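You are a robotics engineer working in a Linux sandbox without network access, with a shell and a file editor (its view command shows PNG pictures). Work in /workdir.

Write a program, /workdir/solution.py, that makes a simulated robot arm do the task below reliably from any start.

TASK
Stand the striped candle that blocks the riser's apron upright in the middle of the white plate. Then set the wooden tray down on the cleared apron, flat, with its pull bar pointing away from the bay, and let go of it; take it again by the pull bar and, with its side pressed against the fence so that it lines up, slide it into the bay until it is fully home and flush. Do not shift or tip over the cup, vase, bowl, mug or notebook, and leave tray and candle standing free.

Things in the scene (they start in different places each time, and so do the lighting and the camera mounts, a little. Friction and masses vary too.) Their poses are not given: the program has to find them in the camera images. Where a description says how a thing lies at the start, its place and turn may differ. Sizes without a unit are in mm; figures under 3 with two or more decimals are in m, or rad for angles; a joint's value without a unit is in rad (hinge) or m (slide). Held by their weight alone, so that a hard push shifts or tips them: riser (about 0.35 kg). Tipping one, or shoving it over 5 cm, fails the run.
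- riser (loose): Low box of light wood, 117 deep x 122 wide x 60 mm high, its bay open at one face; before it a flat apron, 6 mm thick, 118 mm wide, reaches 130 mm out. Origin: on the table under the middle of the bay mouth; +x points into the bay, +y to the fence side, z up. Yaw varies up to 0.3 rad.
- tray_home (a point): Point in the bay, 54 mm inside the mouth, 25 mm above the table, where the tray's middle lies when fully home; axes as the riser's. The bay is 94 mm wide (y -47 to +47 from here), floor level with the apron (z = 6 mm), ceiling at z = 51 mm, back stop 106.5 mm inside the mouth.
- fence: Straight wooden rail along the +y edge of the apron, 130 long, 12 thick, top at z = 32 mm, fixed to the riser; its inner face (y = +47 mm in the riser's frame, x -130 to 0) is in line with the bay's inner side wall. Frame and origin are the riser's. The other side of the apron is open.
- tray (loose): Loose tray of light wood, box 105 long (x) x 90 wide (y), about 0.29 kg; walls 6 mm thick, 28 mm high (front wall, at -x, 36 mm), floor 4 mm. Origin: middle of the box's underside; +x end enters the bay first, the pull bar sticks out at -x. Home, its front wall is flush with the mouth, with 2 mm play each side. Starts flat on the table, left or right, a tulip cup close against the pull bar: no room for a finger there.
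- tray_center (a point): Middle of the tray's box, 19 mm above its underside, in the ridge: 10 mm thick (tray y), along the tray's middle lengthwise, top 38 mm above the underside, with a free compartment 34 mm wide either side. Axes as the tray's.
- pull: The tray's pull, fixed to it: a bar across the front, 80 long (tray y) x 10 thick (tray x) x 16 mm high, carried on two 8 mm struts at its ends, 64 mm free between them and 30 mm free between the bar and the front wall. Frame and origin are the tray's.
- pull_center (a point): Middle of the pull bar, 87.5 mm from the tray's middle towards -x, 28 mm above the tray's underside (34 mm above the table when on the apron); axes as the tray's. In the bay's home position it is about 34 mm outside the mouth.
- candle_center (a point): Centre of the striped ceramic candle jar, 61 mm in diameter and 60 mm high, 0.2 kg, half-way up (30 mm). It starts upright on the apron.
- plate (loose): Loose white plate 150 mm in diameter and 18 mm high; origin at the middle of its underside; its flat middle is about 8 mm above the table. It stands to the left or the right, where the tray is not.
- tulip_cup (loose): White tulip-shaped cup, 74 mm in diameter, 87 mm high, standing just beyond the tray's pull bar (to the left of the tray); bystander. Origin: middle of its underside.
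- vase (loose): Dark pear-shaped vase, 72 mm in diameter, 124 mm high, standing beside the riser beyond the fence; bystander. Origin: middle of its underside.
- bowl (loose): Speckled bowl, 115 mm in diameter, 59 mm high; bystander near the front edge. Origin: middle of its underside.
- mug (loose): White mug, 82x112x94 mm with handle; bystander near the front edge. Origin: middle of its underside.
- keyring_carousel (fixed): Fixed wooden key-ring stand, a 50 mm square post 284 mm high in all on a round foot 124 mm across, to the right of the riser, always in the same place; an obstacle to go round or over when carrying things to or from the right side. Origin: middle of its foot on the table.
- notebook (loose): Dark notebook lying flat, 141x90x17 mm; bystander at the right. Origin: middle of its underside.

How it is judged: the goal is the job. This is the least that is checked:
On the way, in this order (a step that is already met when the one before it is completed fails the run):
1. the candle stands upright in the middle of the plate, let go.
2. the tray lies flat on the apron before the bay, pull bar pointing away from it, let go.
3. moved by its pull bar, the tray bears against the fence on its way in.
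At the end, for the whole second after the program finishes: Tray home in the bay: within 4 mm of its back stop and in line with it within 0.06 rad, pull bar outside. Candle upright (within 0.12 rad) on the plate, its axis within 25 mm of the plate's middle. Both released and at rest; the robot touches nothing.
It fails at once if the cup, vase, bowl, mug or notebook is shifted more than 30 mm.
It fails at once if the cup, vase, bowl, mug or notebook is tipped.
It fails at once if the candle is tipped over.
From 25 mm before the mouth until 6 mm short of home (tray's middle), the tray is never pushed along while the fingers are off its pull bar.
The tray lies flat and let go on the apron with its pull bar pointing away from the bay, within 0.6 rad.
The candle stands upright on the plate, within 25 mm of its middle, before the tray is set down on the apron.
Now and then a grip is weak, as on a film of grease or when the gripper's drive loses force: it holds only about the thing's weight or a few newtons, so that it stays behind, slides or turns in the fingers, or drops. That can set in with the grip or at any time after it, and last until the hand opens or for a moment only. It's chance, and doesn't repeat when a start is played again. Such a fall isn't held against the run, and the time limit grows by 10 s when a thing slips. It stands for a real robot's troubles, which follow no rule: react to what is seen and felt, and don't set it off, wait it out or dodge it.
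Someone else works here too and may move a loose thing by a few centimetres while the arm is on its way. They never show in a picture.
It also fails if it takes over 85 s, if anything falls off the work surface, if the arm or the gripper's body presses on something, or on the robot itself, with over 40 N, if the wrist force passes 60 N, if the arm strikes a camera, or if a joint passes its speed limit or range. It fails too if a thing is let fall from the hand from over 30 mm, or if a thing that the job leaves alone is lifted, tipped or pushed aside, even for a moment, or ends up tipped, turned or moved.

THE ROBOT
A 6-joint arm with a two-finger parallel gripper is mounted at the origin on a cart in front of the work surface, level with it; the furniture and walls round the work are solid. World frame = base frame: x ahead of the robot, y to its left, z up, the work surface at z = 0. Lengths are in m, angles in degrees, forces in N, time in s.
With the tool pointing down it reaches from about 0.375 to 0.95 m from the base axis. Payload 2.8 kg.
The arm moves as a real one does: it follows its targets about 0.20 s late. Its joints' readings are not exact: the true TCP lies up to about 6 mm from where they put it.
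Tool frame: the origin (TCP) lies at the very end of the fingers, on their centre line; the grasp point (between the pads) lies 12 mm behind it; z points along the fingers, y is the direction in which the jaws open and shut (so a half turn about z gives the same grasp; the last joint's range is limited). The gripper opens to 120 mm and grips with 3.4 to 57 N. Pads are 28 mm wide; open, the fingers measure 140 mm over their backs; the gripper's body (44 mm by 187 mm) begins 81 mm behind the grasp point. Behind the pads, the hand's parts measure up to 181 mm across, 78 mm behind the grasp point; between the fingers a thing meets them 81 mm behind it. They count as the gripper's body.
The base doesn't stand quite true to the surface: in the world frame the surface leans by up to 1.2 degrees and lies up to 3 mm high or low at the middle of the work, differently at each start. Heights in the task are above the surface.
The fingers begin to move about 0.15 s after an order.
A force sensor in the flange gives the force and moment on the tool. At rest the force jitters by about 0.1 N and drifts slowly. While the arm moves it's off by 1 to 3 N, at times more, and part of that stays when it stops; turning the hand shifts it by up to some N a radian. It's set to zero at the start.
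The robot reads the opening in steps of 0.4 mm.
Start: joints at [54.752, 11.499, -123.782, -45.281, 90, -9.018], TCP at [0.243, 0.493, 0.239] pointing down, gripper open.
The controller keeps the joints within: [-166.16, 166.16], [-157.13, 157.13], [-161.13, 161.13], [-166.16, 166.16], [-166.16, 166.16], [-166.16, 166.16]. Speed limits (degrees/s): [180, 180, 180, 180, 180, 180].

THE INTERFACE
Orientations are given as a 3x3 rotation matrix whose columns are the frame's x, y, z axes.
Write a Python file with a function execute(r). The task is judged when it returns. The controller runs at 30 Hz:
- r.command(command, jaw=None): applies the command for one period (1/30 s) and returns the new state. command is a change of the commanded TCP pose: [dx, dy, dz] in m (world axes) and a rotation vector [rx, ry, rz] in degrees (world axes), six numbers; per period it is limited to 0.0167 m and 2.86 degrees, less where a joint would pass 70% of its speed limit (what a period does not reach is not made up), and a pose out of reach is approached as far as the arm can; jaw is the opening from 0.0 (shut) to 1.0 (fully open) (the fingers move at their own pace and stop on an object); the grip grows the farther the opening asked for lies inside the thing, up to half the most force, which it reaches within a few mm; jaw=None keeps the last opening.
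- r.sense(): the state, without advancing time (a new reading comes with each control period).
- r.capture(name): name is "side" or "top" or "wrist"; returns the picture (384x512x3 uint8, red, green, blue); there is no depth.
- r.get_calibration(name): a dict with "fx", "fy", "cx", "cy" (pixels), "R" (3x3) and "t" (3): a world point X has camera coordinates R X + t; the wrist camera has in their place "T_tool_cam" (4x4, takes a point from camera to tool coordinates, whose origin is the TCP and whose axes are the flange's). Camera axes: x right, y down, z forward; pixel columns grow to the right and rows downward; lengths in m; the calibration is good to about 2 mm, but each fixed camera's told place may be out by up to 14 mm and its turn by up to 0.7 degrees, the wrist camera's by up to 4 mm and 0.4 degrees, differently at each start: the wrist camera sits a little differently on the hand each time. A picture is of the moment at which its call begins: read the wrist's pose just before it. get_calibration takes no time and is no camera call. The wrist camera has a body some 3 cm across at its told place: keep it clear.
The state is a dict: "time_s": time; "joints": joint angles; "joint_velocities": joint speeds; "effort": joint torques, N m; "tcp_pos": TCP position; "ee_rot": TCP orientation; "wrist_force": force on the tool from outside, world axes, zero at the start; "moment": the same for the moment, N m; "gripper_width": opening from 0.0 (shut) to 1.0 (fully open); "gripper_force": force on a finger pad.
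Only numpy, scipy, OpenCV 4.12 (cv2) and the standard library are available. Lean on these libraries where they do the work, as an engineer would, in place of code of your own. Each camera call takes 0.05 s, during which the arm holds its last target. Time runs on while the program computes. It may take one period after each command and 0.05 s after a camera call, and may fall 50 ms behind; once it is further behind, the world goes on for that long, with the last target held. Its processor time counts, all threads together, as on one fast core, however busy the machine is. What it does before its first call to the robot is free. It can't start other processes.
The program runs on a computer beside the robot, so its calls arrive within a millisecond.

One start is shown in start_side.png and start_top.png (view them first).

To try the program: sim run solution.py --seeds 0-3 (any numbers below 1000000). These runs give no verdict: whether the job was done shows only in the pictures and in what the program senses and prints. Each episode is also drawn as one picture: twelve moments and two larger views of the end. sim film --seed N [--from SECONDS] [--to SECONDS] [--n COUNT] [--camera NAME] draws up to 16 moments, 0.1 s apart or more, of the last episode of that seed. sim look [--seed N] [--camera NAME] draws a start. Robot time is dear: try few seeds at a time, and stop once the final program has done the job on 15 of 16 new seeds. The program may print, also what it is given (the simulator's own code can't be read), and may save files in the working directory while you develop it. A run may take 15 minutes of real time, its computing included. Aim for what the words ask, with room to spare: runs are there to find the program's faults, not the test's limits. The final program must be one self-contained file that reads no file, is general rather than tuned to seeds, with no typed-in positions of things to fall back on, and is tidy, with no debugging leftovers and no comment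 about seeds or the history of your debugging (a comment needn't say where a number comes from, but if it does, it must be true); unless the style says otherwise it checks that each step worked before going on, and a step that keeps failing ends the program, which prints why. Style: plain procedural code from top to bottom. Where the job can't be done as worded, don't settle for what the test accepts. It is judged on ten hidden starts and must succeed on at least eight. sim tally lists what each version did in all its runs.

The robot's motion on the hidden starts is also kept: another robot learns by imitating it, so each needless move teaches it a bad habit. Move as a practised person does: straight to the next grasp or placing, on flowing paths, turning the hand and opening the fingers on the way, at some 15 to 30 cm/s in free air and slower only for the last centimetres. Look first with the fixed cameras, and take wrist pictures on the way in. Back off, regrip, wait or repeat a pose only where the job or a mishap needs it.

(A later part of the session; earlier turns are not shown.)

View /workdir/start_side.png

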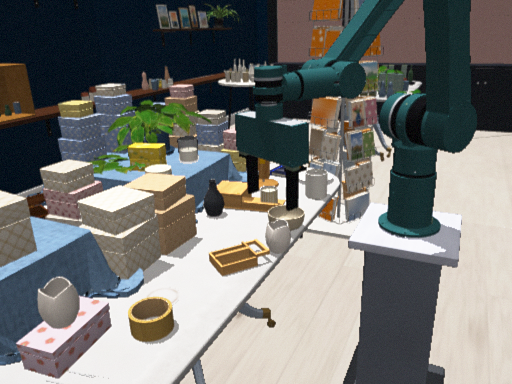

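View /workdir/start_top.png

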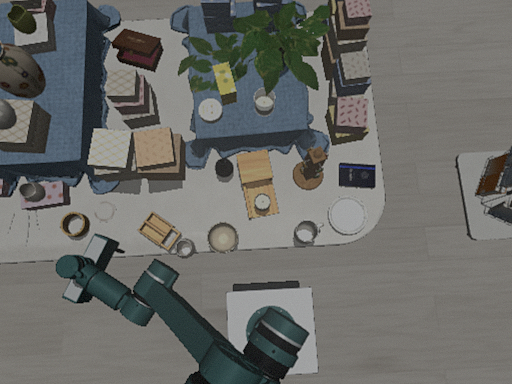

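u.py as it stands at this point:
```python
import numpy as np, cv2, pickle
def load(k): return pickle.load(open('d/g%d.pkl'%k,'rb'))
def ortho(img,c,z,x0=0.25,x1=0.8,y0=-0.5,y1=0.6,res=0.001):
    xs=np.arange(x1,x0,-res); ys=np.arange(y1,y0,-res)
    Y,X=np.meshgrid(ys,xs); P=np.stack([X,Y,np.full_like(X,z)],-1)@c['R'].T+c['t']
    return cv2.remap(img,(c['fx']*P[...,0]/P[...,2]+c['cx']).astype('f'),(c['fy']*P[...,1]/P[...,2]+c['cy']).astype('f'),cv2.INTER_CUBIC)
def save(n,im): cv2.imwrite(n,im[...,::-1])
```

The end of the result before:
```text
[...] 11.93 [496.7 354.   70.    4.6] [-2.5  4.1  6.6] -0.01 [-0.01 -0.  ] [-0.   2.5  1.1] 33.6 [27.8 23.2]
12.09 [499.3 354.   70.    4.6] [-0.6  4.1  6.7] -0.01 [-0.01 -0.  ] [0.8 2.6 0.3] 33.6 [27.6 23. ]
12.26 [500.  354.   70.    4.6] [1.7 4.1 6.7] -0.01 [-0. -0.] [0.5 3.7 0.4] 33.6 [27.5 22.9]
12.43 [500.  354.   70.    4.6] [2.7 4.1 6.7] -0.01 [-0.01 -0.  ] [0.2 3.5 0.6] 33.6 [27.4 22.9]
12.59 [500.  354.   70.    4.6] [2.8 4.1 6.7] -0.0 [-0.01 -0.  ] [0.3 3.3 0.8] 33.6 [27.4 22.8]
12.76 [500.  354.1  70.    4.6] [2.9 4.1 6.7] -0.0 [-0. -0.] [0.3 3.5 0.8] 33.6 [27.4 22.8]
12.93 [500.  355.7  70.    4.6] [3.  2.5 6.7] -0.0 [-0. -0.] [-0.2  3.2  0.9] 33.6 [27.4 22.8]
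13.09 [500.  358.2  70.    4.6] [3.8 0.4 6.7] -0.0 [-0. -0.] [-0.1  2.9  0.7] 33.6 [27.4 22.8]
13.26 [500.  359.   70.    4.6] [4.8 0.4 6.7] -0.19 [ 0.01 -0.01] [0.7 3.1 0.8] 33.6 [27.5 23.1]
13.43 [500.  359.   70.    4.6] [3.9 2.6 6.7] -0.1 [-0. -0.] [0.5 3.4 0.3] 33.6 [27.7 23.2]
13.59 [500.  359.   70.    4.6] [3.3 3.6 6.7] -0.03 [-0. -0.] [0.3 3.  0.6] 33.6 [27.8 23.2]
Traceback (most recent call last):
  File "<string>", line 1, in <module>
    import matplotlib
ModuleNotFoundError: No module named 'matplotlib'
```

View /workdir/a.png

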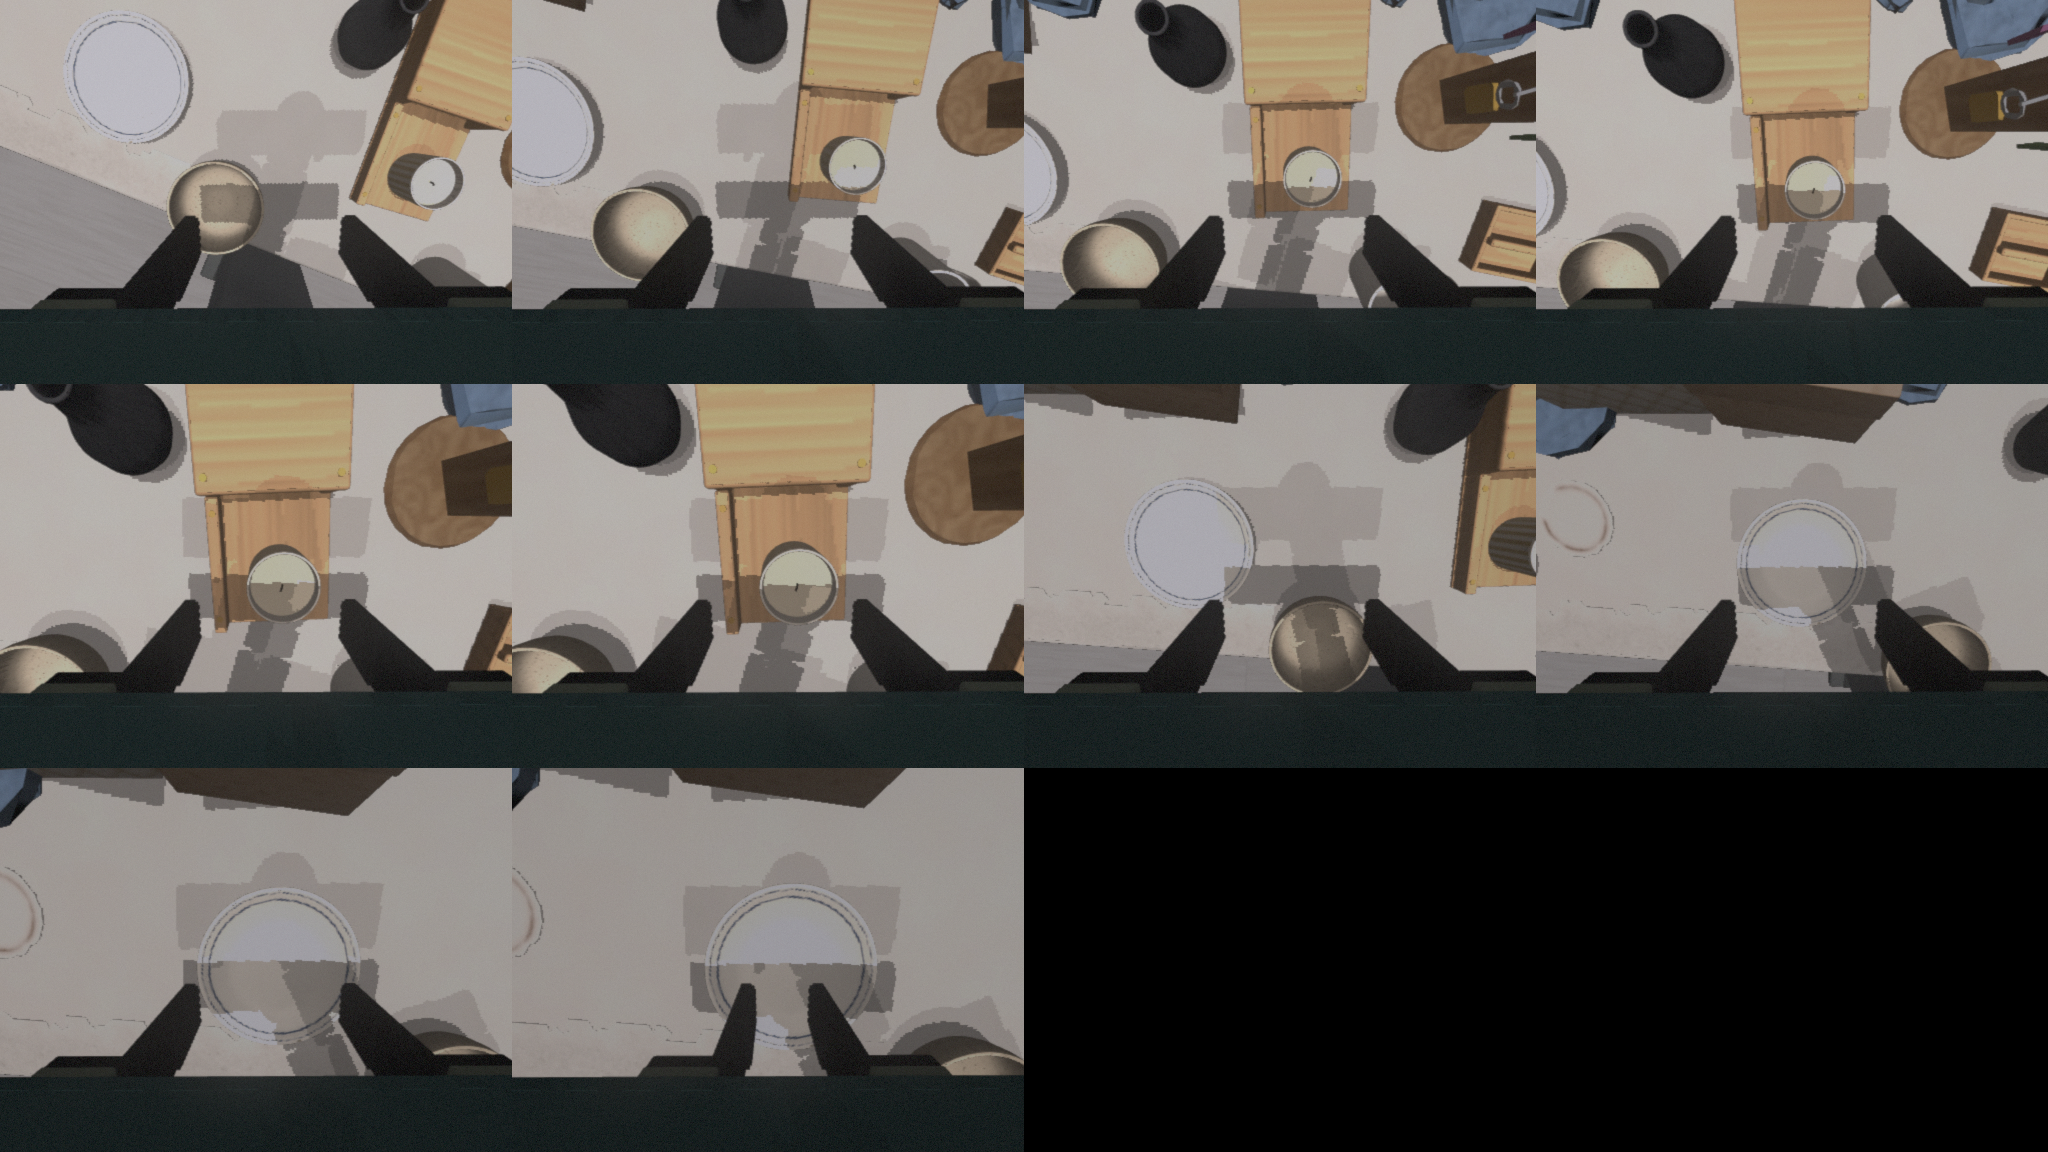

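```bash
cd /workdir; cat > vis.py <<'E'
import itertools
from types import SimpleNamespace

import cv2
import numpy as np
from scipy.optimize import least_squares
from scipy.spatial.transform import Rotation

cv2.setNumThreads(1)


# ---------------------------------------------------------------- shapes
# A shape is a set of boxes (x0, x1, y0, y1, z0, z1 in mm).
# A thing's pose is [x, y, z, yaw, lean about x, lean about y] in m and rad.

def boxes(*rows):
    return np.array(rows, float).reshape(-1, 3, 2) / 1000


RISER = boxes((0, 117, -61, 61, 51, 60), (0, 117, -61, -47, 0, 60), (0, 117, 47, 61, 0, 60),
              (106.5, 117, -61, 61, 0, 60), (-130, 117, -59, 59, 0, 6), (-130, 0, 47, 59, 0, 32))
TRAY = boxes((-52.5, 52.5, -45, 45, 0, 4), (-52.5, 52.5, -45, -39, 0, 28), (-52.5, 52.5, 39, 45, 0, 28),
             (46.5, 52.5, -45, 45, 0, 28), (-52.5, -46.5, -45, 45, 0, 36), (-46.5, 46.5, -5, 5, 4, 38),
             (-92.5, -82.5, -40, 40, 20, 36), (-82.5, -52.5, -40, -32, 20, 36), (-82.5, -52.5, 32, 40, 20, 36))
CANDLE = boxes((-31, 31, -31, 31, 0, 60))


def hand_shape(opening):
    """Fingers and body in the tool frame, a little oversize."""
    w = opening * 500
    return boxes((-14, 14, w - 3, w + 15, -45, 3), (-14, 14, -w - 15, -w + 3, -45, 3),
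                 (-17, 17, w - 3, w + 22, -95, -45), (-17, 17, -w - 22, -w + 3, -95, -45),
                 (-30, 30, -100, 100, -150, -90))


def turn(yaw):
    return Rotation.from_rotvec([0, 0, yaw]).as_matrix()


def frame(pose):
    return cv2.Rodrigues(np.array([pose[4], pose[5], 0.0]))[0] @ turn(pose[3]), pose[:3]


def point(pose, local):
    R, p = frame(pose)
    return np.asarray(local) @ R.T + p


def wrap(angle):
    return (angle + np.pi) % (2 * np.pi) - np.pi


# ---------------------------------------------------------------- seeing

def make_view(image, calibration, R, t, hand=()):
    """Log brightness and log yellowness (which shadows leave alone) of a picture, with its camera."""
    c = calibration
    red, green, blue = cv2.split(cv2.log(cv2.GaussianBlur(image.astype(np.float32), (3, 3), 0.6) + 4))
    light, yellow = (red + green + blue) / 3, (red + green) / 2 - blue
    sample = light[::4, ::4], yellow[::4, ::4]
    bright = sample[1][(sample[0] > np.median(sample[0])) & (sample[1] > -0.15)]
    yellow = yellow - np.percentile(bright, 25)
    return SimpleNamespace(K=np.array([[c["fx"], 0, c["cx"]], [0, c["fy"], c["cy"]], [0, 0, 1]]),
                           R=R, t=t, eye=-R.T @ t, light=light, yellow=yellow, hand=list(hand),
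                           wood=np.clip((yellow - 0.1) / 0.35, 0, 1).astype(np.float32))


def project(view, points):
    q = (points @ view.R.T + view.t) @ view.K.T
    return q[..., :2] / np.maximum(q[..., 2:], 1e-3)


def sample(channel, pixels):
    return cv2.remap(channel, pixels.astype(np.float32), None, cv2.INTER_LINEAR, borderMode=cv2.BORDER_REPLICATE)


def corners(shape):
    return np.array([list(itertools.product(*box)) for box in shape])


def uncovered(view, solids):
    """Mask of the picture that the hand and the given solids leave free."""
    mask = np.ones(view.light.shape, np.float32)
    for shape, R, p in view.hand + list(solids):
        for pixels in project(view, corners(shape) @ R.T + p):
            cv2.fillConvexPoly(mask, cv2.convexHull(np.clip(pixels, -9000, 9000).astype(np.int32)), 0)
    return mask


def from_above(view, channel, centre, half, step):
    """Resample a channel on a level grid round centre; columns run along x, rows along y."""
    n = np.round(np.asarray(half) / step).astype(int)
    grid = np.array([[step, 0, centre[0] - n[0] * step], [0, step, centre[1] - n[1] * step], [0, 0, centre[2]]])
    H = view.K @ (view.R @ grid + np.outer(view.t, [0, 0, 1]))
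    return cv2.warpPerspective(channel, H, tuple(2 * n + 1), flags=cv2.INTER_LINEAR | cv2.WARP_INVERSE_MAP)


def peak(scores, step):
    """Best score of a map and its offset from the map's middle."""
    _, best, _, at = cv2.minMaxLoc(scores)
    return best, (np.array(at) - (np.array(scores.shape[::-1]) - 1) / 2) * step


def search_wood(view, shape, guess, reach, yaws, hidden=(), step=0.004):
    """Match a wooden shape's outline within reach (x, y) of guess. Returns score and pose."""
    centre = guess[:3] + [0, 0, 0.03]
    n = int(np.linalg.norm(corners(shape)[..., :2], axis=-1).max() / step) + 10
    half = np.asarray(reach) + n * step
    free = from_above(view, uncovered(view, hidden), centre, half, step)
    wood = (from_above(view, view.wood, centre, half, step) - 0.5) * free
    found = []
    for yaw in yaws:
        rays = corners(shape) @ turn(yaw).T + guess[:3] - view.eye
        level = (view.eye - centre + rays * (centre[2] - view.eye[2]) / rays[..., 2:])[..., :2]
        inside = np.zeros((2 * n + 1, 2 * n + 1), np.float32)
        for box in level:
            cv2.fillConvexPoly(inside, cv2.convexHull(((box / step + n) * 16).astype(np.int32)), 1, shift=4)
        band = cv2.dilate(inside, np.ones((9, 9))) - inside
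        score, shift = peak(cv2.matchTemplate(wood, inside / inside.sum() - band / band.sum(), cv2.TM_CCORR), step)
        found.append((score, np.r_[guess[:2] + shift, guess[2], yaw, guess[4:]]))
    return max(found, key=lambda item: item[0])


def search_ring(view, centre, reach, radius, width, hidden=(), white=False, step=0.002):
    """Find a level circular rim within reach (x, y) of centre. Returns score and the rim's centre."""
    n = int((radius + 2 * width) / step) + 1
    half = np.asarray(reach) + n * step
    free = cv2.erode(from_above(view, uncovered(view, hidden), centre, half, step), np.ones((5, 5)))
    light, yellow = (from_above(view, channel, centre, half, step) for channel in (view.light, view.yellow))
    edges = 0
    for channel in light, yellow:
        smooth = cv2.GaussianBlur(channel, (5, 5), 0.8)
        slope = cv2.Sobel(smooth, -1, 1, 0) + 1j * cv2.Sobel(smooth, -1, 0, 1)
        edges = edges + free * slope ** 2 / (abs(slope) ** 2 + 0.05 ** 2)
    y, x = np.mgrid[-n:n + 1, -n:n + 1] * step
    rim = np.exp(-0.5 * ((np.hypot(x, y) - radius) / width) ** 2)
    rim = rim / rim.sum() * np.exp(2j * np.arctan2(y, x))
    scores = cv2.matchTemplate(np.dstack([edges.real, edges.imag]).astype(np.float32),
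                               np.dstack([rim.real, rim.imag]).astype(np.float32), cv2.TM_CCORR)
    if white:
        tinted = np.clip((abs(yellow) - 0.1) / 0.1, 0, 1) * free
        disc = (np.hypot(x, y) < radius).astype(np.float32)
        scores -= cv2.matchTemplate(tinted, disc / disc.sum(), cv2.TM_CCORR)
    score, shift = peak(scores, step)
    return score, centre + np.r_[shift, 0]


def edge_points(shape, spacing=0.006):
    """Points along the edges of a shape's boxes, and the edges' directions."""
    points, along = [], []
    for box, axis in itertools.product(shape, range(3)):
        count = int((box[axis, 1] - box[axis, 0]) / spacing)
        spans = list(box)
        spans[axis] = np.linspace(*box[axis], 2 * count + 1)[1::2]
        points += itertools.product(*spans)
        along += [np.eye(3)[axis]] * (4 * count)
    return np.array(points), np.array(along)


def cast(view, pixels, shape, R, p):
    """Depth at which the rays through pixels meet a solid, and the axis of the face they meet."""
    rays = np.c_[pixels, np.ones(len(pixels))] @ (np.linalg.inv(view.K).T @ view.R @ R)
    bounds = (shape - ((view.eye - p) @ R)[:, None]).transpose(2, 1, 0)[..., None] / rays.T[:, None]
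    near, far = np.minimum(*bounds), np.maximum(*bounds).min(0)
    depth = near.max(0)
    depth[depth > far] = 9.0
    first, each = depth.argmin(0), np.arange(len(pixels))
    return depth[first, each], near[:, first, each].argmax(0)


def visible_edges(view, shape, pose, wood, hidden):
    """A shape's edge points in sight, their normals in the picture, and which of them lie on its outline."""
    points, along = edge_points(shape)
    R, p = frame(pose)
    world = points @ R.T + p
    pixels = project(view, world)
    keep = (sample(uncovered(view, hidden), pixels[None])[0] > 0.9) & (abs(pixels - [256, 192]) < [250, 186]).all(1)
    points, along, world, pixels = points[keep], along[keep], world[keep], pixels[keep]
    tangent = project(view, world + 0.001 * along @ R.T) - pixels
    normal = tangent[:, ::-1] * [1, -1] / np.linalg.norm(tangent, axis=1)[:, None]
    (left, left_face), (right, right_face) = (cast(view, pixels + side * normal, shape, R, p) for side in (-0.3, 0.3))
    own = world @ view.R[2] + view.t[2]
    keep = (abs(np.minimum(left, right) - own) < 0.002) & ((left_face != right_face) | (abs(left - right) > 0.004))
    outline = np.maximum(left, right) > 8
    normal[left > right] *= -1
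    for solid in wood:
        keep &= cast(view, pixels, *solid)[0] > own - 0.002
        outline &= cast(view, pixels + 3 * normal, *solid)[0] > 8
    return points[keep], normal[keep], outline[keep]


def fit_edges(view, shape, guess, spread, wood=(), hidden=(), ranges=(9, 3), between=lambda: None):
    """Refine a wooden thing's pose on its edges; spread is how far each number of guess may be out.

    Returns the share of the outline that was found in place, and the pose."""
    pose = np.array(guess, float)
    for span in ranges:
        points, normal, outline = visible_edges(view, shape, pose, wood, hidden)
        if outline.sum() < 10:
            return 0.0, pose
        pixels = project(view, point(pose, points))
        offsets = np.arange(-span - 1, span + 1.1, 0.5)
        lines = pixels[:, None] + offsets[:, None] * normal[:, None]
        fall, shade = (sample(c, lines[:, :-2]) - sample(c, lines[:, 2:]) for c in (view.yellow, view.light))
        strength = np.where(outline[:, None], fall * (sample(view.wood, lines[:, 1:-1] + 2.5 * normal[:, None]) < 0.7), abs(shade))
        at = (strength * np.exp(-0.5 * (offsets[1:-1] / span) ** 2))[:, 1:-1].argmax(1) + 1
        a, b, c = (strength[np.arange(len(at)), at + i] for i in (-1, 0, 1))
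        shift = offsets[at + 1] + np.clip(0.25 * (c - a) / np.maximum(2 * b - a - c, 1e-6), -0.5, 0.5)
        weight = np.where(outline, 1.0, 0.5 if span <= 4 else 0.0) * (b > 0.06)
        seen = (pixels * normal).sum(1) + shift

        def misses(q):
            return (project(view, point(q, points)) * normal).sum(1) - seen

        def residuals(u):
            miss = misses(guess + u * spread)
            return np.r_[weight * np.sign(miss) * np.sqrt(np.log1p((6 * miss / span) ** 2)) * span / 6, u]

        pose = guess + spread * least_squares(residuals, (pose - guess) / spread, method="lm", ftol=1e-3, max_nfev=60).x
        between()
    return np.mean(((abs(misses(pose)) < 1.2) & (weight > 0))[outline]), pose
E
cat > tv.py <<'E'
from vis import *
from u import *
import time
np.set_printoptions(suppress=True,precision=1,linewidth=200)
def wv(s,img,c):
    T=c['T_tool_cam']; Rc=s['ee_rot']@T[:3,:3]; e=s['tcp_pos']+s['ee_rot']@T[:3,3]
    return make_view(img,c,Rc.T,-Rc.T@e,[(hand_shape(s['gripper_width']*.12),s['ee_rot'],s['tcp_pos'])])
def mm(p): return np.r_[p[:3]*1e3,np.degrees(p[3:])]
def draw(img,v,items,k=2):
    I=cv2.resize(img,None,fx=k,fy=k,interpolation=cv2.INTER_CUBIC)
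    cs,_=cv2.findContours((uncovered(v,())<.5).astype('u1'),cv2.RETR_LIST,cv2.CHAIN_APPROX_SIMPLE); cv2.drawContours(I,[c*k for c in cs],-1,(255,0,255))
    for sh,p,w,h in items:
        P,n,o=visible_edges(v,sh,p,w,h)
        for q,oo in zip(project(v,point(p,P)),o): cv2.circle(I,tuple((((q+.5)*k-.5)*16).astype(int)),16,(255,0,0) if oo else (0,0,255),-1,shift=4)
    return I
if __name__=='__main__':
  log,pics,c=pickle.load(open('d/ex.pkl','rb')); L=[]
  sp=np.array([.01,.01,.01,.1,.01,.01])
  for s,img in pics[:6]:
    t0=time.process_time(); v=wv(s,img,c); t1=time.process_time()
    sc,p=search_wood(v,RISER,np.array([.542,-.006,0,.08,0,0]),(.06,.06),.08+np.arange(-2,3)*.07); t2=time.process_time()
    q,p2=fit_edges(v,RISER,p,sp,ranges=(9,4,2)); t3=time.process_time()
    rs=search_ring(v,point(p2,[-.07,0,.066]),(.06,.06),.0295,.0015,step=.0015); t4=time.process_time()
    print('%.2f %.2f'%(sc,q),mm(p),mm(p2),'%.2f'%rs[0],rs[1]*1e3,np.diff([t0,t1,t2,t3,t4])*1e3)
    L.append(draw(img,v,[(RISER,p2,(),())]))
  for k,g in((0,[.438,.414,0,.7,0,0]),(2,[.486,.466,0,1.92,0,0])):
    o=load(k); v=wv(o['s'],o['wrist'],o['cwrist']); g=np.array(g)
    sc,p=search_wood(v,TRAY,g,(.06,.06),g[3]+np.arange(-3,4)*.1); q,p2=fit_edges(v,TRAY,p,sp,ranges=(9,4,2)); print(sc,q,mm(p),mm(p2))
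    L.append(draw(o['wrist'],v,[(TRAY,p2,(),())]))
  save('a.png',np.vstack([np.hstack([L[0],L[5]]),np.hstack(L[6:8])]))
  for s,img in [pics[i] for i in(0,6,7,8,9)]:
    v=wv(s,img,c); sc,ce=search_ring(v,np.array([.44,.354,.018]),(.06,.06),.071,.003,white=True); print(sc,ce*1e3,v.eye*1e3)
  rr=np.arange(.055,.082,.0005); an=np.linspace(-1.5,1.5,60)
  P=ce+np.stack([np.outer(rr,np.cos(an)),np.outer(rr,np.sin(an)),np.zeros((len(rr),60))],-1)
  print(np.c_[rr*1e3,100*np.median(sample(v.light,project(v,P)),1),100*np.median(sample(v.yellow,project(v,P)),1)].T)
  save('b.png',np.hstack([cv2.resize(pics[9][1][100:300,180:380],None,fx=4,fy=4,interpolation=cv2.INTER_CUBIC),cv2.resize(load(1)['wrist'][40:240,290:490],None,fx=4,fy=4,interpolation=cv2.INTER_CUBIC)]))
E
python3 tv.py
```

View /workdir/a.png

View /workdir/b.png

```text
0.30 0.72 [558.  -10.    0.    4.6   0.    0. ] [556.2 -15.2  -6.6   6.7   0.    0.2] 1.62 [480.9 -27.8  59.6] [15.1 30.8 44.  13.9]
0.35 0.87 [554.  -10.    0.    8.6   0.    0. ] [553.8 -12.7  -9.1   7.1  -0.2   0.3] 1.52 [478.7 -27.1  57.3] [ 8.4 24.4 43.8 11.3]
0.36 1.00 [554.  -10.    0.    8.6   0.    0. ] [553.3 -12.   -8.9   6.8  -0.3   0.7] 1.54 [478.7 -27.6  57.9] [ 9.3 27.5 47.4 11.3]
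0.37 1.00 [554.  -10.    0.    8.6   0.    0. ] [553.3 -12.   -8.6   6.8  -0.2   0.8] 1.52 [478.7 -26.   58.4] [19.8 25.4 45.7 11.7]
0.31 0.94 [558.  -10.    0.    8.6   0.    0. ] [553.7 -11.8  -7.6   6.8  -0.2   1. ] 1.55 [483.9 -25.8  59.7] [17.9 25.4 49.1 10.1]
0.28 0.93 [558.  -10.    0.    8.6   0.    0. ] [553.8 -11.8  -7.3   6.8  -0.3   0.9] 1.55 [483.9 -25.7  59.9] [ 7.2 24.1 42.2 11.5]
0.44946449995040894 0.868421052631579 [430.  406.    0.   40.1   0.    0. ] [431.2 402.8  -4.1  39.    0.2  -0. ]
0.4878710210323334 0.8523489932885906 [486. 478.   0. 110.   0.   0.] [494.9 473.3 -10.5 107.3  -0.3  -0.1]
1.03891122341156 [448. 346.  18.] [461.  184.2 364.2]
0.8174884915351868 [450. 348.  18.] [502.3 244.7 326.1]
0.8088268041610718 [448. 350.  18.] [515.  360.8 319.5]
0.6668909788131714 [452. 348.  18.] [519.  371.3 252.3]
0.6555548310279846 [452. 348.  18.] [516.3 370.3 239.4]
[[ 55.   55.5  56.   56.5  57.   57.5  58.   58.5  59.   59.5  60.   60.5  61.   61.5  62.   62.5  63.   63.5  64.   64.5  65.   65.5  66.   66.5  67.   67.5  68.   68.5  69.   69.5  70.   70.5
   71.   71.5  72.   72.5  73.   73.5  74.   74.5  75.   75.5  76.   76.5  77.   77.5  78.   78.5  79.   79.5  80.   80.5  81.   81.5  82. ]
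 [505.6 505.6 505.5 505.3 505.2 504.9 504.3 502.5 498.  489.8 482.  476.8 479.3 485.8 493.9 498.8 500.9 501.3 501.5 501.1 499.3 496.2 493.3 493.7 495.6 498.4 502.3 504.8 506.2 505.8 505.1 503.
  497.9 494.4 493.3 493.2 493.1 493.  492.9 492.9 492.8 492.9 492.9 492.9 492.8 492.9 492.9 493.  493.  493.  492.9 492.9 493.  493.  493.1]
 [ -2.2  -2.   -1.7  -1.3  -0.9  -0.4  -0.1  -0.1  -0.7  -2.   -4.1  -5.9  -4.8  -2.5   0.    1.6   2.1   2.4   2.4   2.1   1.6   1.    0.   -0.4  -1.2  -1.8  -2.4  -3.8  -4.9  -5.   -4.4  -4.2
   -2.1  -0.2   0.4   0.7   0.8   0.8   0.9   0.8   0.9   1.    1.    1.    0.9   1.    0.9   0.8   0.8   0.8   0.9   1.    0.9   0.9   0.9]]
```

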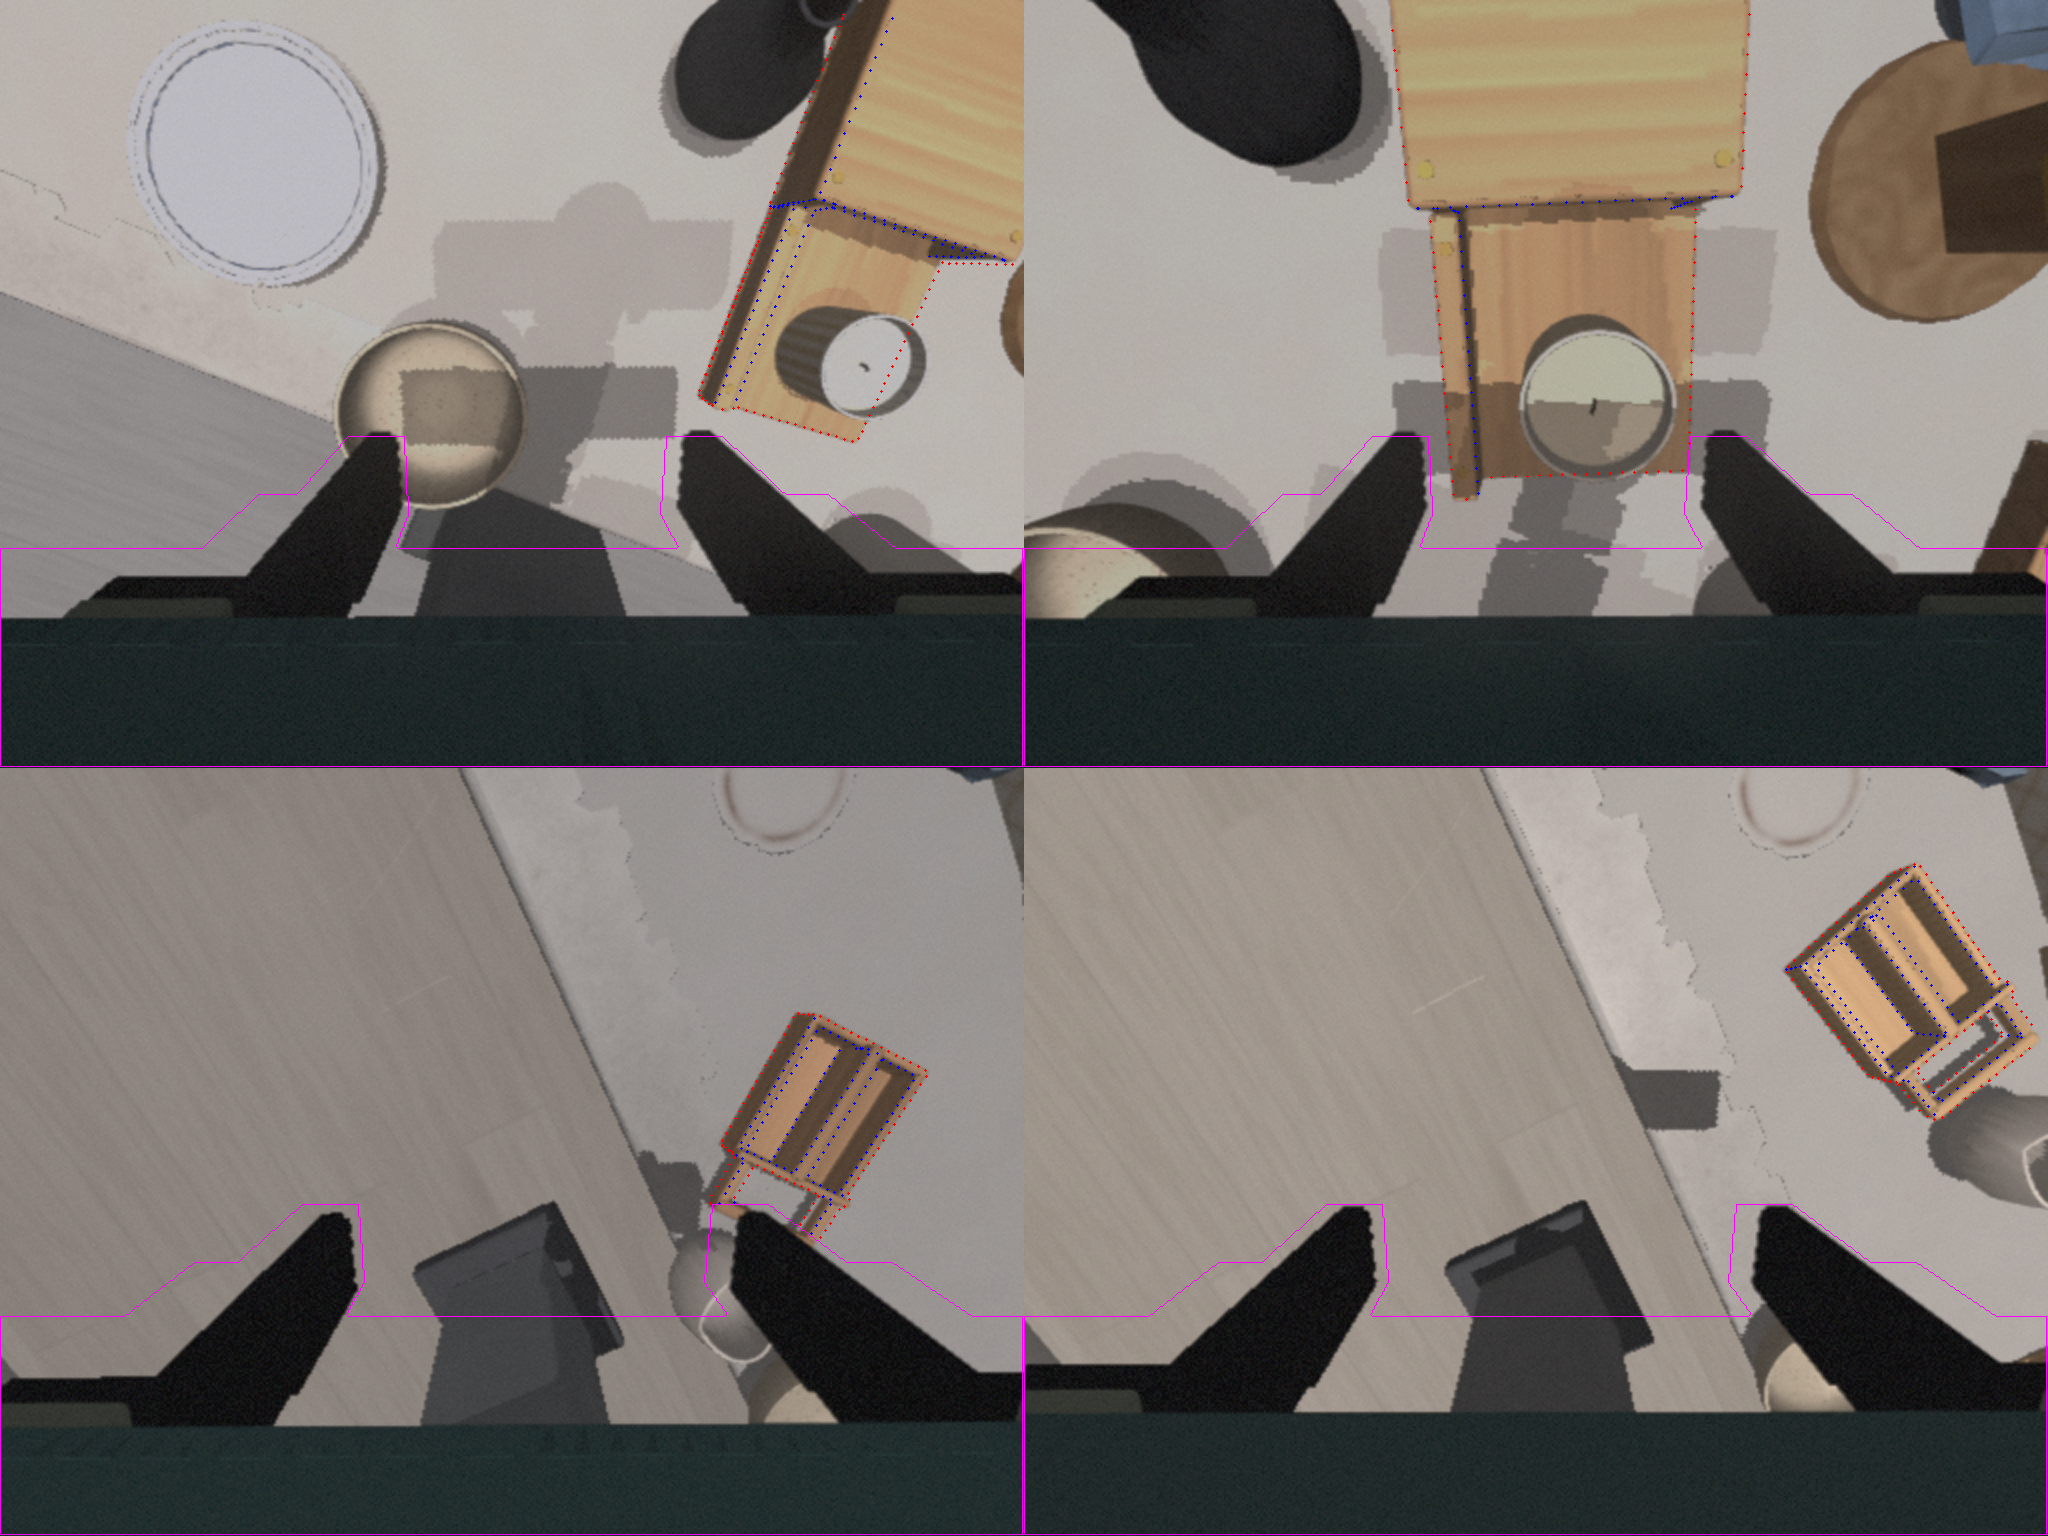

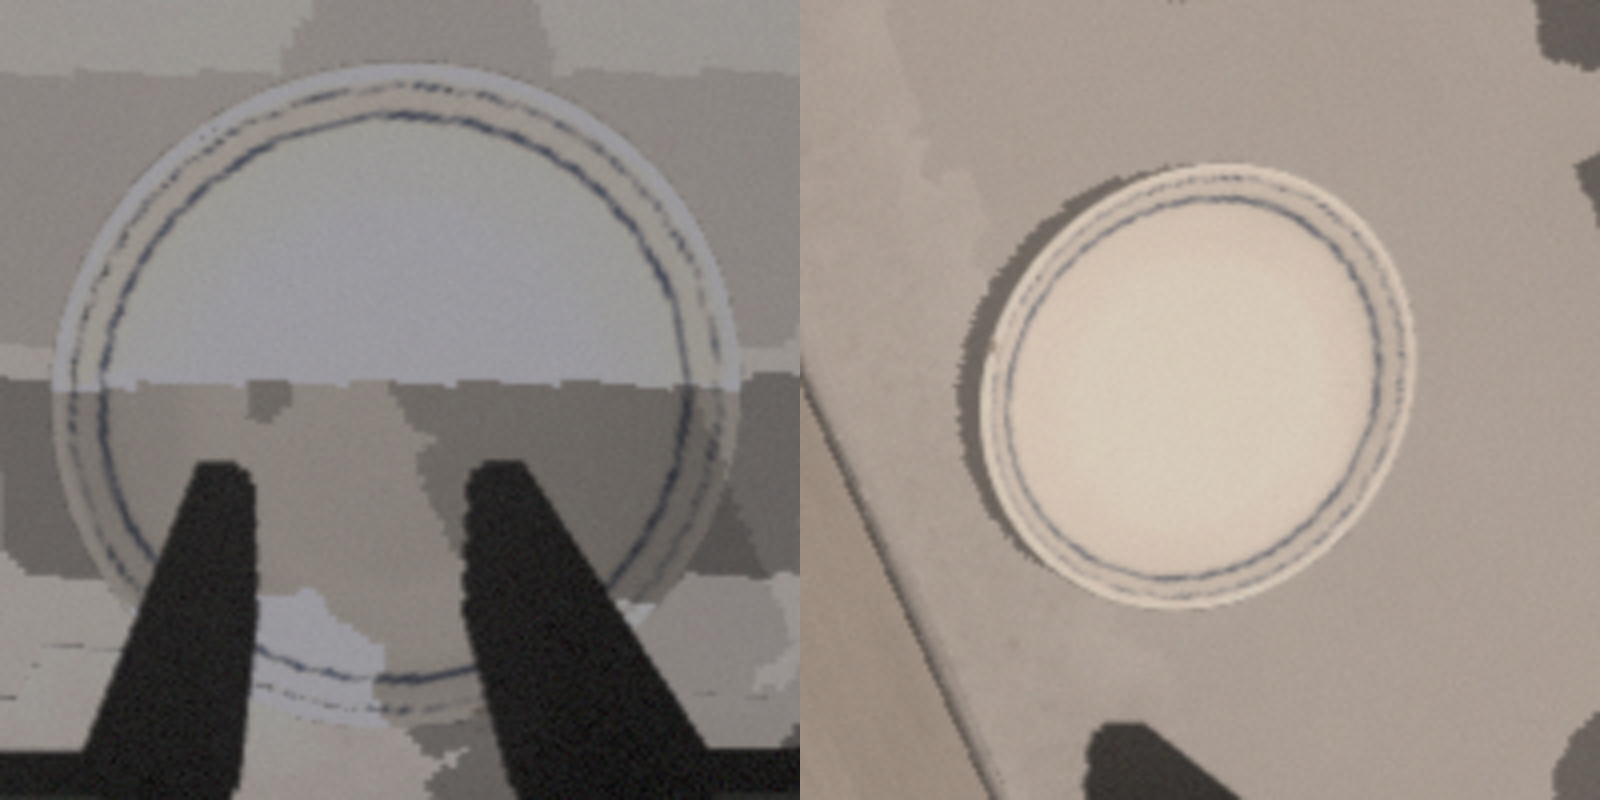

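```bash
cd /workdir; cat > t2.py <<'E'
from tv import *
log,pics,c=pickle.load(open('d/ex.pkl','rb'))
J=np.radians([s['joints'] for _,s in log]); P=np.array([s['tcp_pos'] for _,s in log]); Z=np.array([s['ee_rot'][:,2] for _,s in log])
def fk(x,J,Z):
    l1,l2,l3,off,h,tl=x; a=J[:,1]; b=J[:,1]+J[:,2]; cc=b+J[:,3]+np.radians(157.564-0)*0
    return a,b
rad=P[:,0]*np.cos(J[:,0])+P[:,1]*np.sin(J[:,0]); lat=-P[:,0]*np.sin(J[:,0])+P[:,1]*np.cos(J[:,0]); print('lat',lat.min(),lat.max())
print(np.c_[np.degrees(J),rad*1e3,P[:,2]*1e3][::40])
for sg in (1,-1):
  a=J[:,1]; b=sg*J[:,1]+J[:,2]
  zr=Z[:,0]*np.cos(J[:,0])+Z[:,1]*np.sin(J[:,0])
  A=np.c_[np.sin(a),np.cos(a),np.sin(b),np.cos(b),zr,np.ones(len(a))]
  np.set_printoptions(precision=4)
  for y in rad,P[:,2]: x,res,*_=np.linalg.lstsq(A,y,rcond=None); print(sg,x,res)
def line(v,ce,r,sign,span):
    an=np.linspace(0,6.28,90); d=np.c_[np.cos(an),np.sin(an),0*an]; px=project(v,ce+r*d); n=project(v,ce+(r+.001)*d)-px; n/=np.linalg.norm(n,axis=1)[:,None]
    o=np.arange(-span,span,.25); L=px[:,None]+o[:,None]*n[:,None]; f=lambda k:sample(v.light,L+k*n[:,None])
    S=np.minimum(sign*(f(0)-f(2)),sign*(f(0)-f(-2))); ok=(S.max(1)>.04)&(sample(uncovered(v,()),px[None])[0]>.5)
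    return d[ok],n[ok],((px*n).sum(1)+o[S.argmax(1)])[ok]
for idx,x0,sign in (((0,6,7,8,9),[.451,.348,.005,.064],-1),((0,1,2,3,4,5),[.481,-.026,.059,.0295],1)):
  V=[wv(*pics[i],c) for i in idx]; x=np.array(x0)
  for span in(5,3):
    O=[line(v,x[:3],x[3],sign,span) for v in V]
    x=least_squares(lambda x:np.concatenate([(project(v,x[:3]+x[3]*d)*n).sum(1)-s for v,(d,n,s) in zip(V,O)]),x,loss='cauchy',f_scale=.5).x
  print(x*1e3,[len(o[0]) for o in O])
  for v,(d,n,s) in zip(V,O): print('  ',least_squares(lambda y:(project(v,y+x[3]*d)*n).sum(1)-s,x[:3],loss='cauchy',f_scale=.5).x*1e3)
T=pickle.load(open('d/tops.pkl','rb'))
for im,c in T[:8]+[T[40]]:
    v=make_view(im,c,c['R'],c['t']); print(search_ring(v,np.array([.58,-.17,.012]),(.1,.1),.062,.003))
E
python3 t2.py
```

```text
lat 0.08604123192969867 0.08638180444537408
[[  54.8   11.8 -124.1  -45.    90.    -9.   538.6  232.4]
 [  45.9    6.5 -132.3  -48.8   90.    -8.4  490.2  228.6]
 [  -4.7    6.5 -144.   -60.5   90.   -16.4  429.5  185.8]
 [ -12.2   26.4 -142.1  -78.7   90.   -16.8  460.6  104.4]
 [ -13.7    9.7 -148.2  -68.1   90.   -18.3  409.9  161.8]
 [  11.4   12.2 -142.1  -64.2   90.     6.8  448.2  166.7]
 [  30.2   26.9 -124.7  -61.8   90.    25.7  565.7  139.6]
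 [  30.3   36.4 -125.6  -71.9   90.    25.7  563.1   76.8]
 [  28.8   37.7 -121.5  -69.2   90.    24.2  587.3   76.6]
 [  27.4   39.1 -117.4  -66.5   90.    22.8  611.4   76.7]]
1 [-0.1468  0.3961 -0.0658  0.346   0.5238  0.2612] [0.0012]
1 [-0.3976  0.264  -0.1702  0.1041 -0.1676 -0.0681] [0.0041]
-1 [ 0.4193 -0.     -0.3691 -0.0001  0.2407  0.1999] [0.]
-1 [0.     0.4194 0.     0.3691 0.1992 0.0899] [0.]
[447.9967 347.8706  11.2407  63.8109] [90, 88, 90, 83, 70]
   [445.5249 349.8356   9.23  ]
   [446.5904 348.1098  10.3605]
   [448.1568 347.7926  11.1344]
   [448.3264 347.7633  11.5322]
   [448.2978 347.8887  11.0965]
[480.2637 -27.0311  65.8537  29.3852] [15, 28, 61, 60, 57, 59]
   [480.8151 -24.5769  67.6535]
   [480.2798 -26.4651  66.6558]
   [480.3853 -26.9127  66.7352]
   [480.3642 -27.0549  66.3951]
   [480.1624 -27.0624  65.6281]
   [480.11   -27.0877  65.2539]
(1.3636753559112549, array([ 0.582, -0.182,  0.012]))
(1.3457903861999512, array([ 0.566, -0.16 ,  0.012]))
(1.3484596014022827, array([ 0.578, -0.192,  0.012]))
(1.3722057342529297, array([ 0.59 , -0.176,  0.012]))
(1.2978943586349487, array([ 0.562, -0.174,  0.012]))
(1.392516851425171, array([ 0.572, -0.18 ,  0.012]))
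(1.3796920776367188, array([ 0.58 , -0.184,  0.012]))
(1.3490952253341675, array([ 0.584, -0.178,  0.012]))
(1.3685762882232666, array([ 0.586, -0.18 ,  0.012]))
```

```bash
cd /workdir; cat > t3.py <<'E'
from tv import *
log,pics,c=pickle.load(open('d/ex.pkl','rb'))
np.set_printoptions(precision=2)
p=np.array([.5535,-.012,-.008,np.radians(6.8),-.004,.014])
def obs(v,img,p,mode):
    P,n,o=visible_edges(v,RISER,p,(),()); P,n=P[o],n[o]; px=project(v,point(p,P)); off=np.arange(-4,4.1,.25); L=px[:,None]+off[:,None]*n[:,None]
    f=cv2.GaussianBlur(img.astype('f'),(3,3),.6)
    ch={'log':v.yellow,'lin':f[...,0]/2+f[...,1]/2-f[...,2]*np.exp(np.median(np.log(f[...,0]/2+f[...,1]/2+4)-np.log(f[...,2]+4)-v.yellow)).astype('f'),'blue':-f[...,2]}[mode]
    g=sample(ch,L-.6*n[:,None])-sample(ch,L+.6*n[:,None]); return P,n,(px*n).sum(1)+off[g.argmax(1)]
V=[wv(*pics[i],c) for i in range(6)]
for mode in 'log','lin','blue':
  O=[obs(v,pics[i][1],p,mode) for i,v in enumerate(V)]
  for free in 0,1:
    f=lambda x:np.concatenate([(project(v,point(x[:6],P))*n).sum(1)-s+free*x[6] for v,(P,n,s) in zip(V,O)])
    R=least_squares(f,np.r_[p,0],loss='cauchy',f_scale=.4,x_scale=[.001]*3+[.01]*3+[1]); print(mode,free,mm(R.x[:6]),R.x[6],R.cost)
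    if free:
      PP=np.round(np.concatenate([o[0] for o in O])*1e3,1); 
      print('   ',[(k,round(float(np.median(R.fun[m])),2),int(m.sum())) for k,m in [((y,z),(PP[:,1]==y)&(PP[:,2]==z)) for y in(-61,61,-59,59) for z in(0,6,32,60)]+[((x,'x',z),(PP[:,0]==x)&(PP[:,2]==z)) for x in(-130,117) for z in(0,6,60)] if m.sum()>5])
save('b.png',cv2.resize(pics[5][1][60:260,170:390],None,fx=5,fy=5,interpolation=cv2.INTER_NEAREST))
E
python3 t3.py
```

View /workdir/b.png

```text
log 0 [554.61 -11.57  -7.26   6.87  -0.06   1.97] 0.0 50.55103442187813
log 1 [554.58 -11.67  -3.71   6.77  -0.64   2.11] -1.1227416835739805 34.42678529480381
    [((-61, 60), 0.02, 126), ((61, 0), 2.14, 20), ((61, 60), 0.04, 102), ((-59, 6), -0.08, 130), ((59, 0), 0.15, 43), ((59, 32), -0.16, 84), ((-130, 'x', 6), 0.0, 100)]
lin 0 [554.64 -11.5   -7.07   6.88   0.     2.06] 0.0 49.65567405829489
lin 1 [554.57 -11.62  -3.83   6.77  -0.57   2.14] -1.0480120341940722 32.57372477548285
    [((-61, 60), 0.02, 126), ((61, 0), 2.26, 20), ((61, 60), 0.07, 102), ((-59, 6), -0.09, 130), ((59, 0), 0.1, 43), ((59, 32), -0.11, 84), ((-130, 'x', 6), -0.01, 100)]
blue 0 [554.79 -11.46  -5.62   6.85  -0.21   2.06] 0.0 42.54582432982343
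blue 1 [554.7  -11.55  -4.15   6.78  -0.52   2.11] -0.49900671982142714 37.69370665176292
    [((-61, 60), 0.04, 126), ((61, 0), 2.43, 20), ((61, 60), 0.04, 102), ((-59, 6), -0.05, 130), ((59, 0), 0.17, 43), ((59, 32), -0.15, 84), ((-130, 'x', 6), 0.01, 100)]
```

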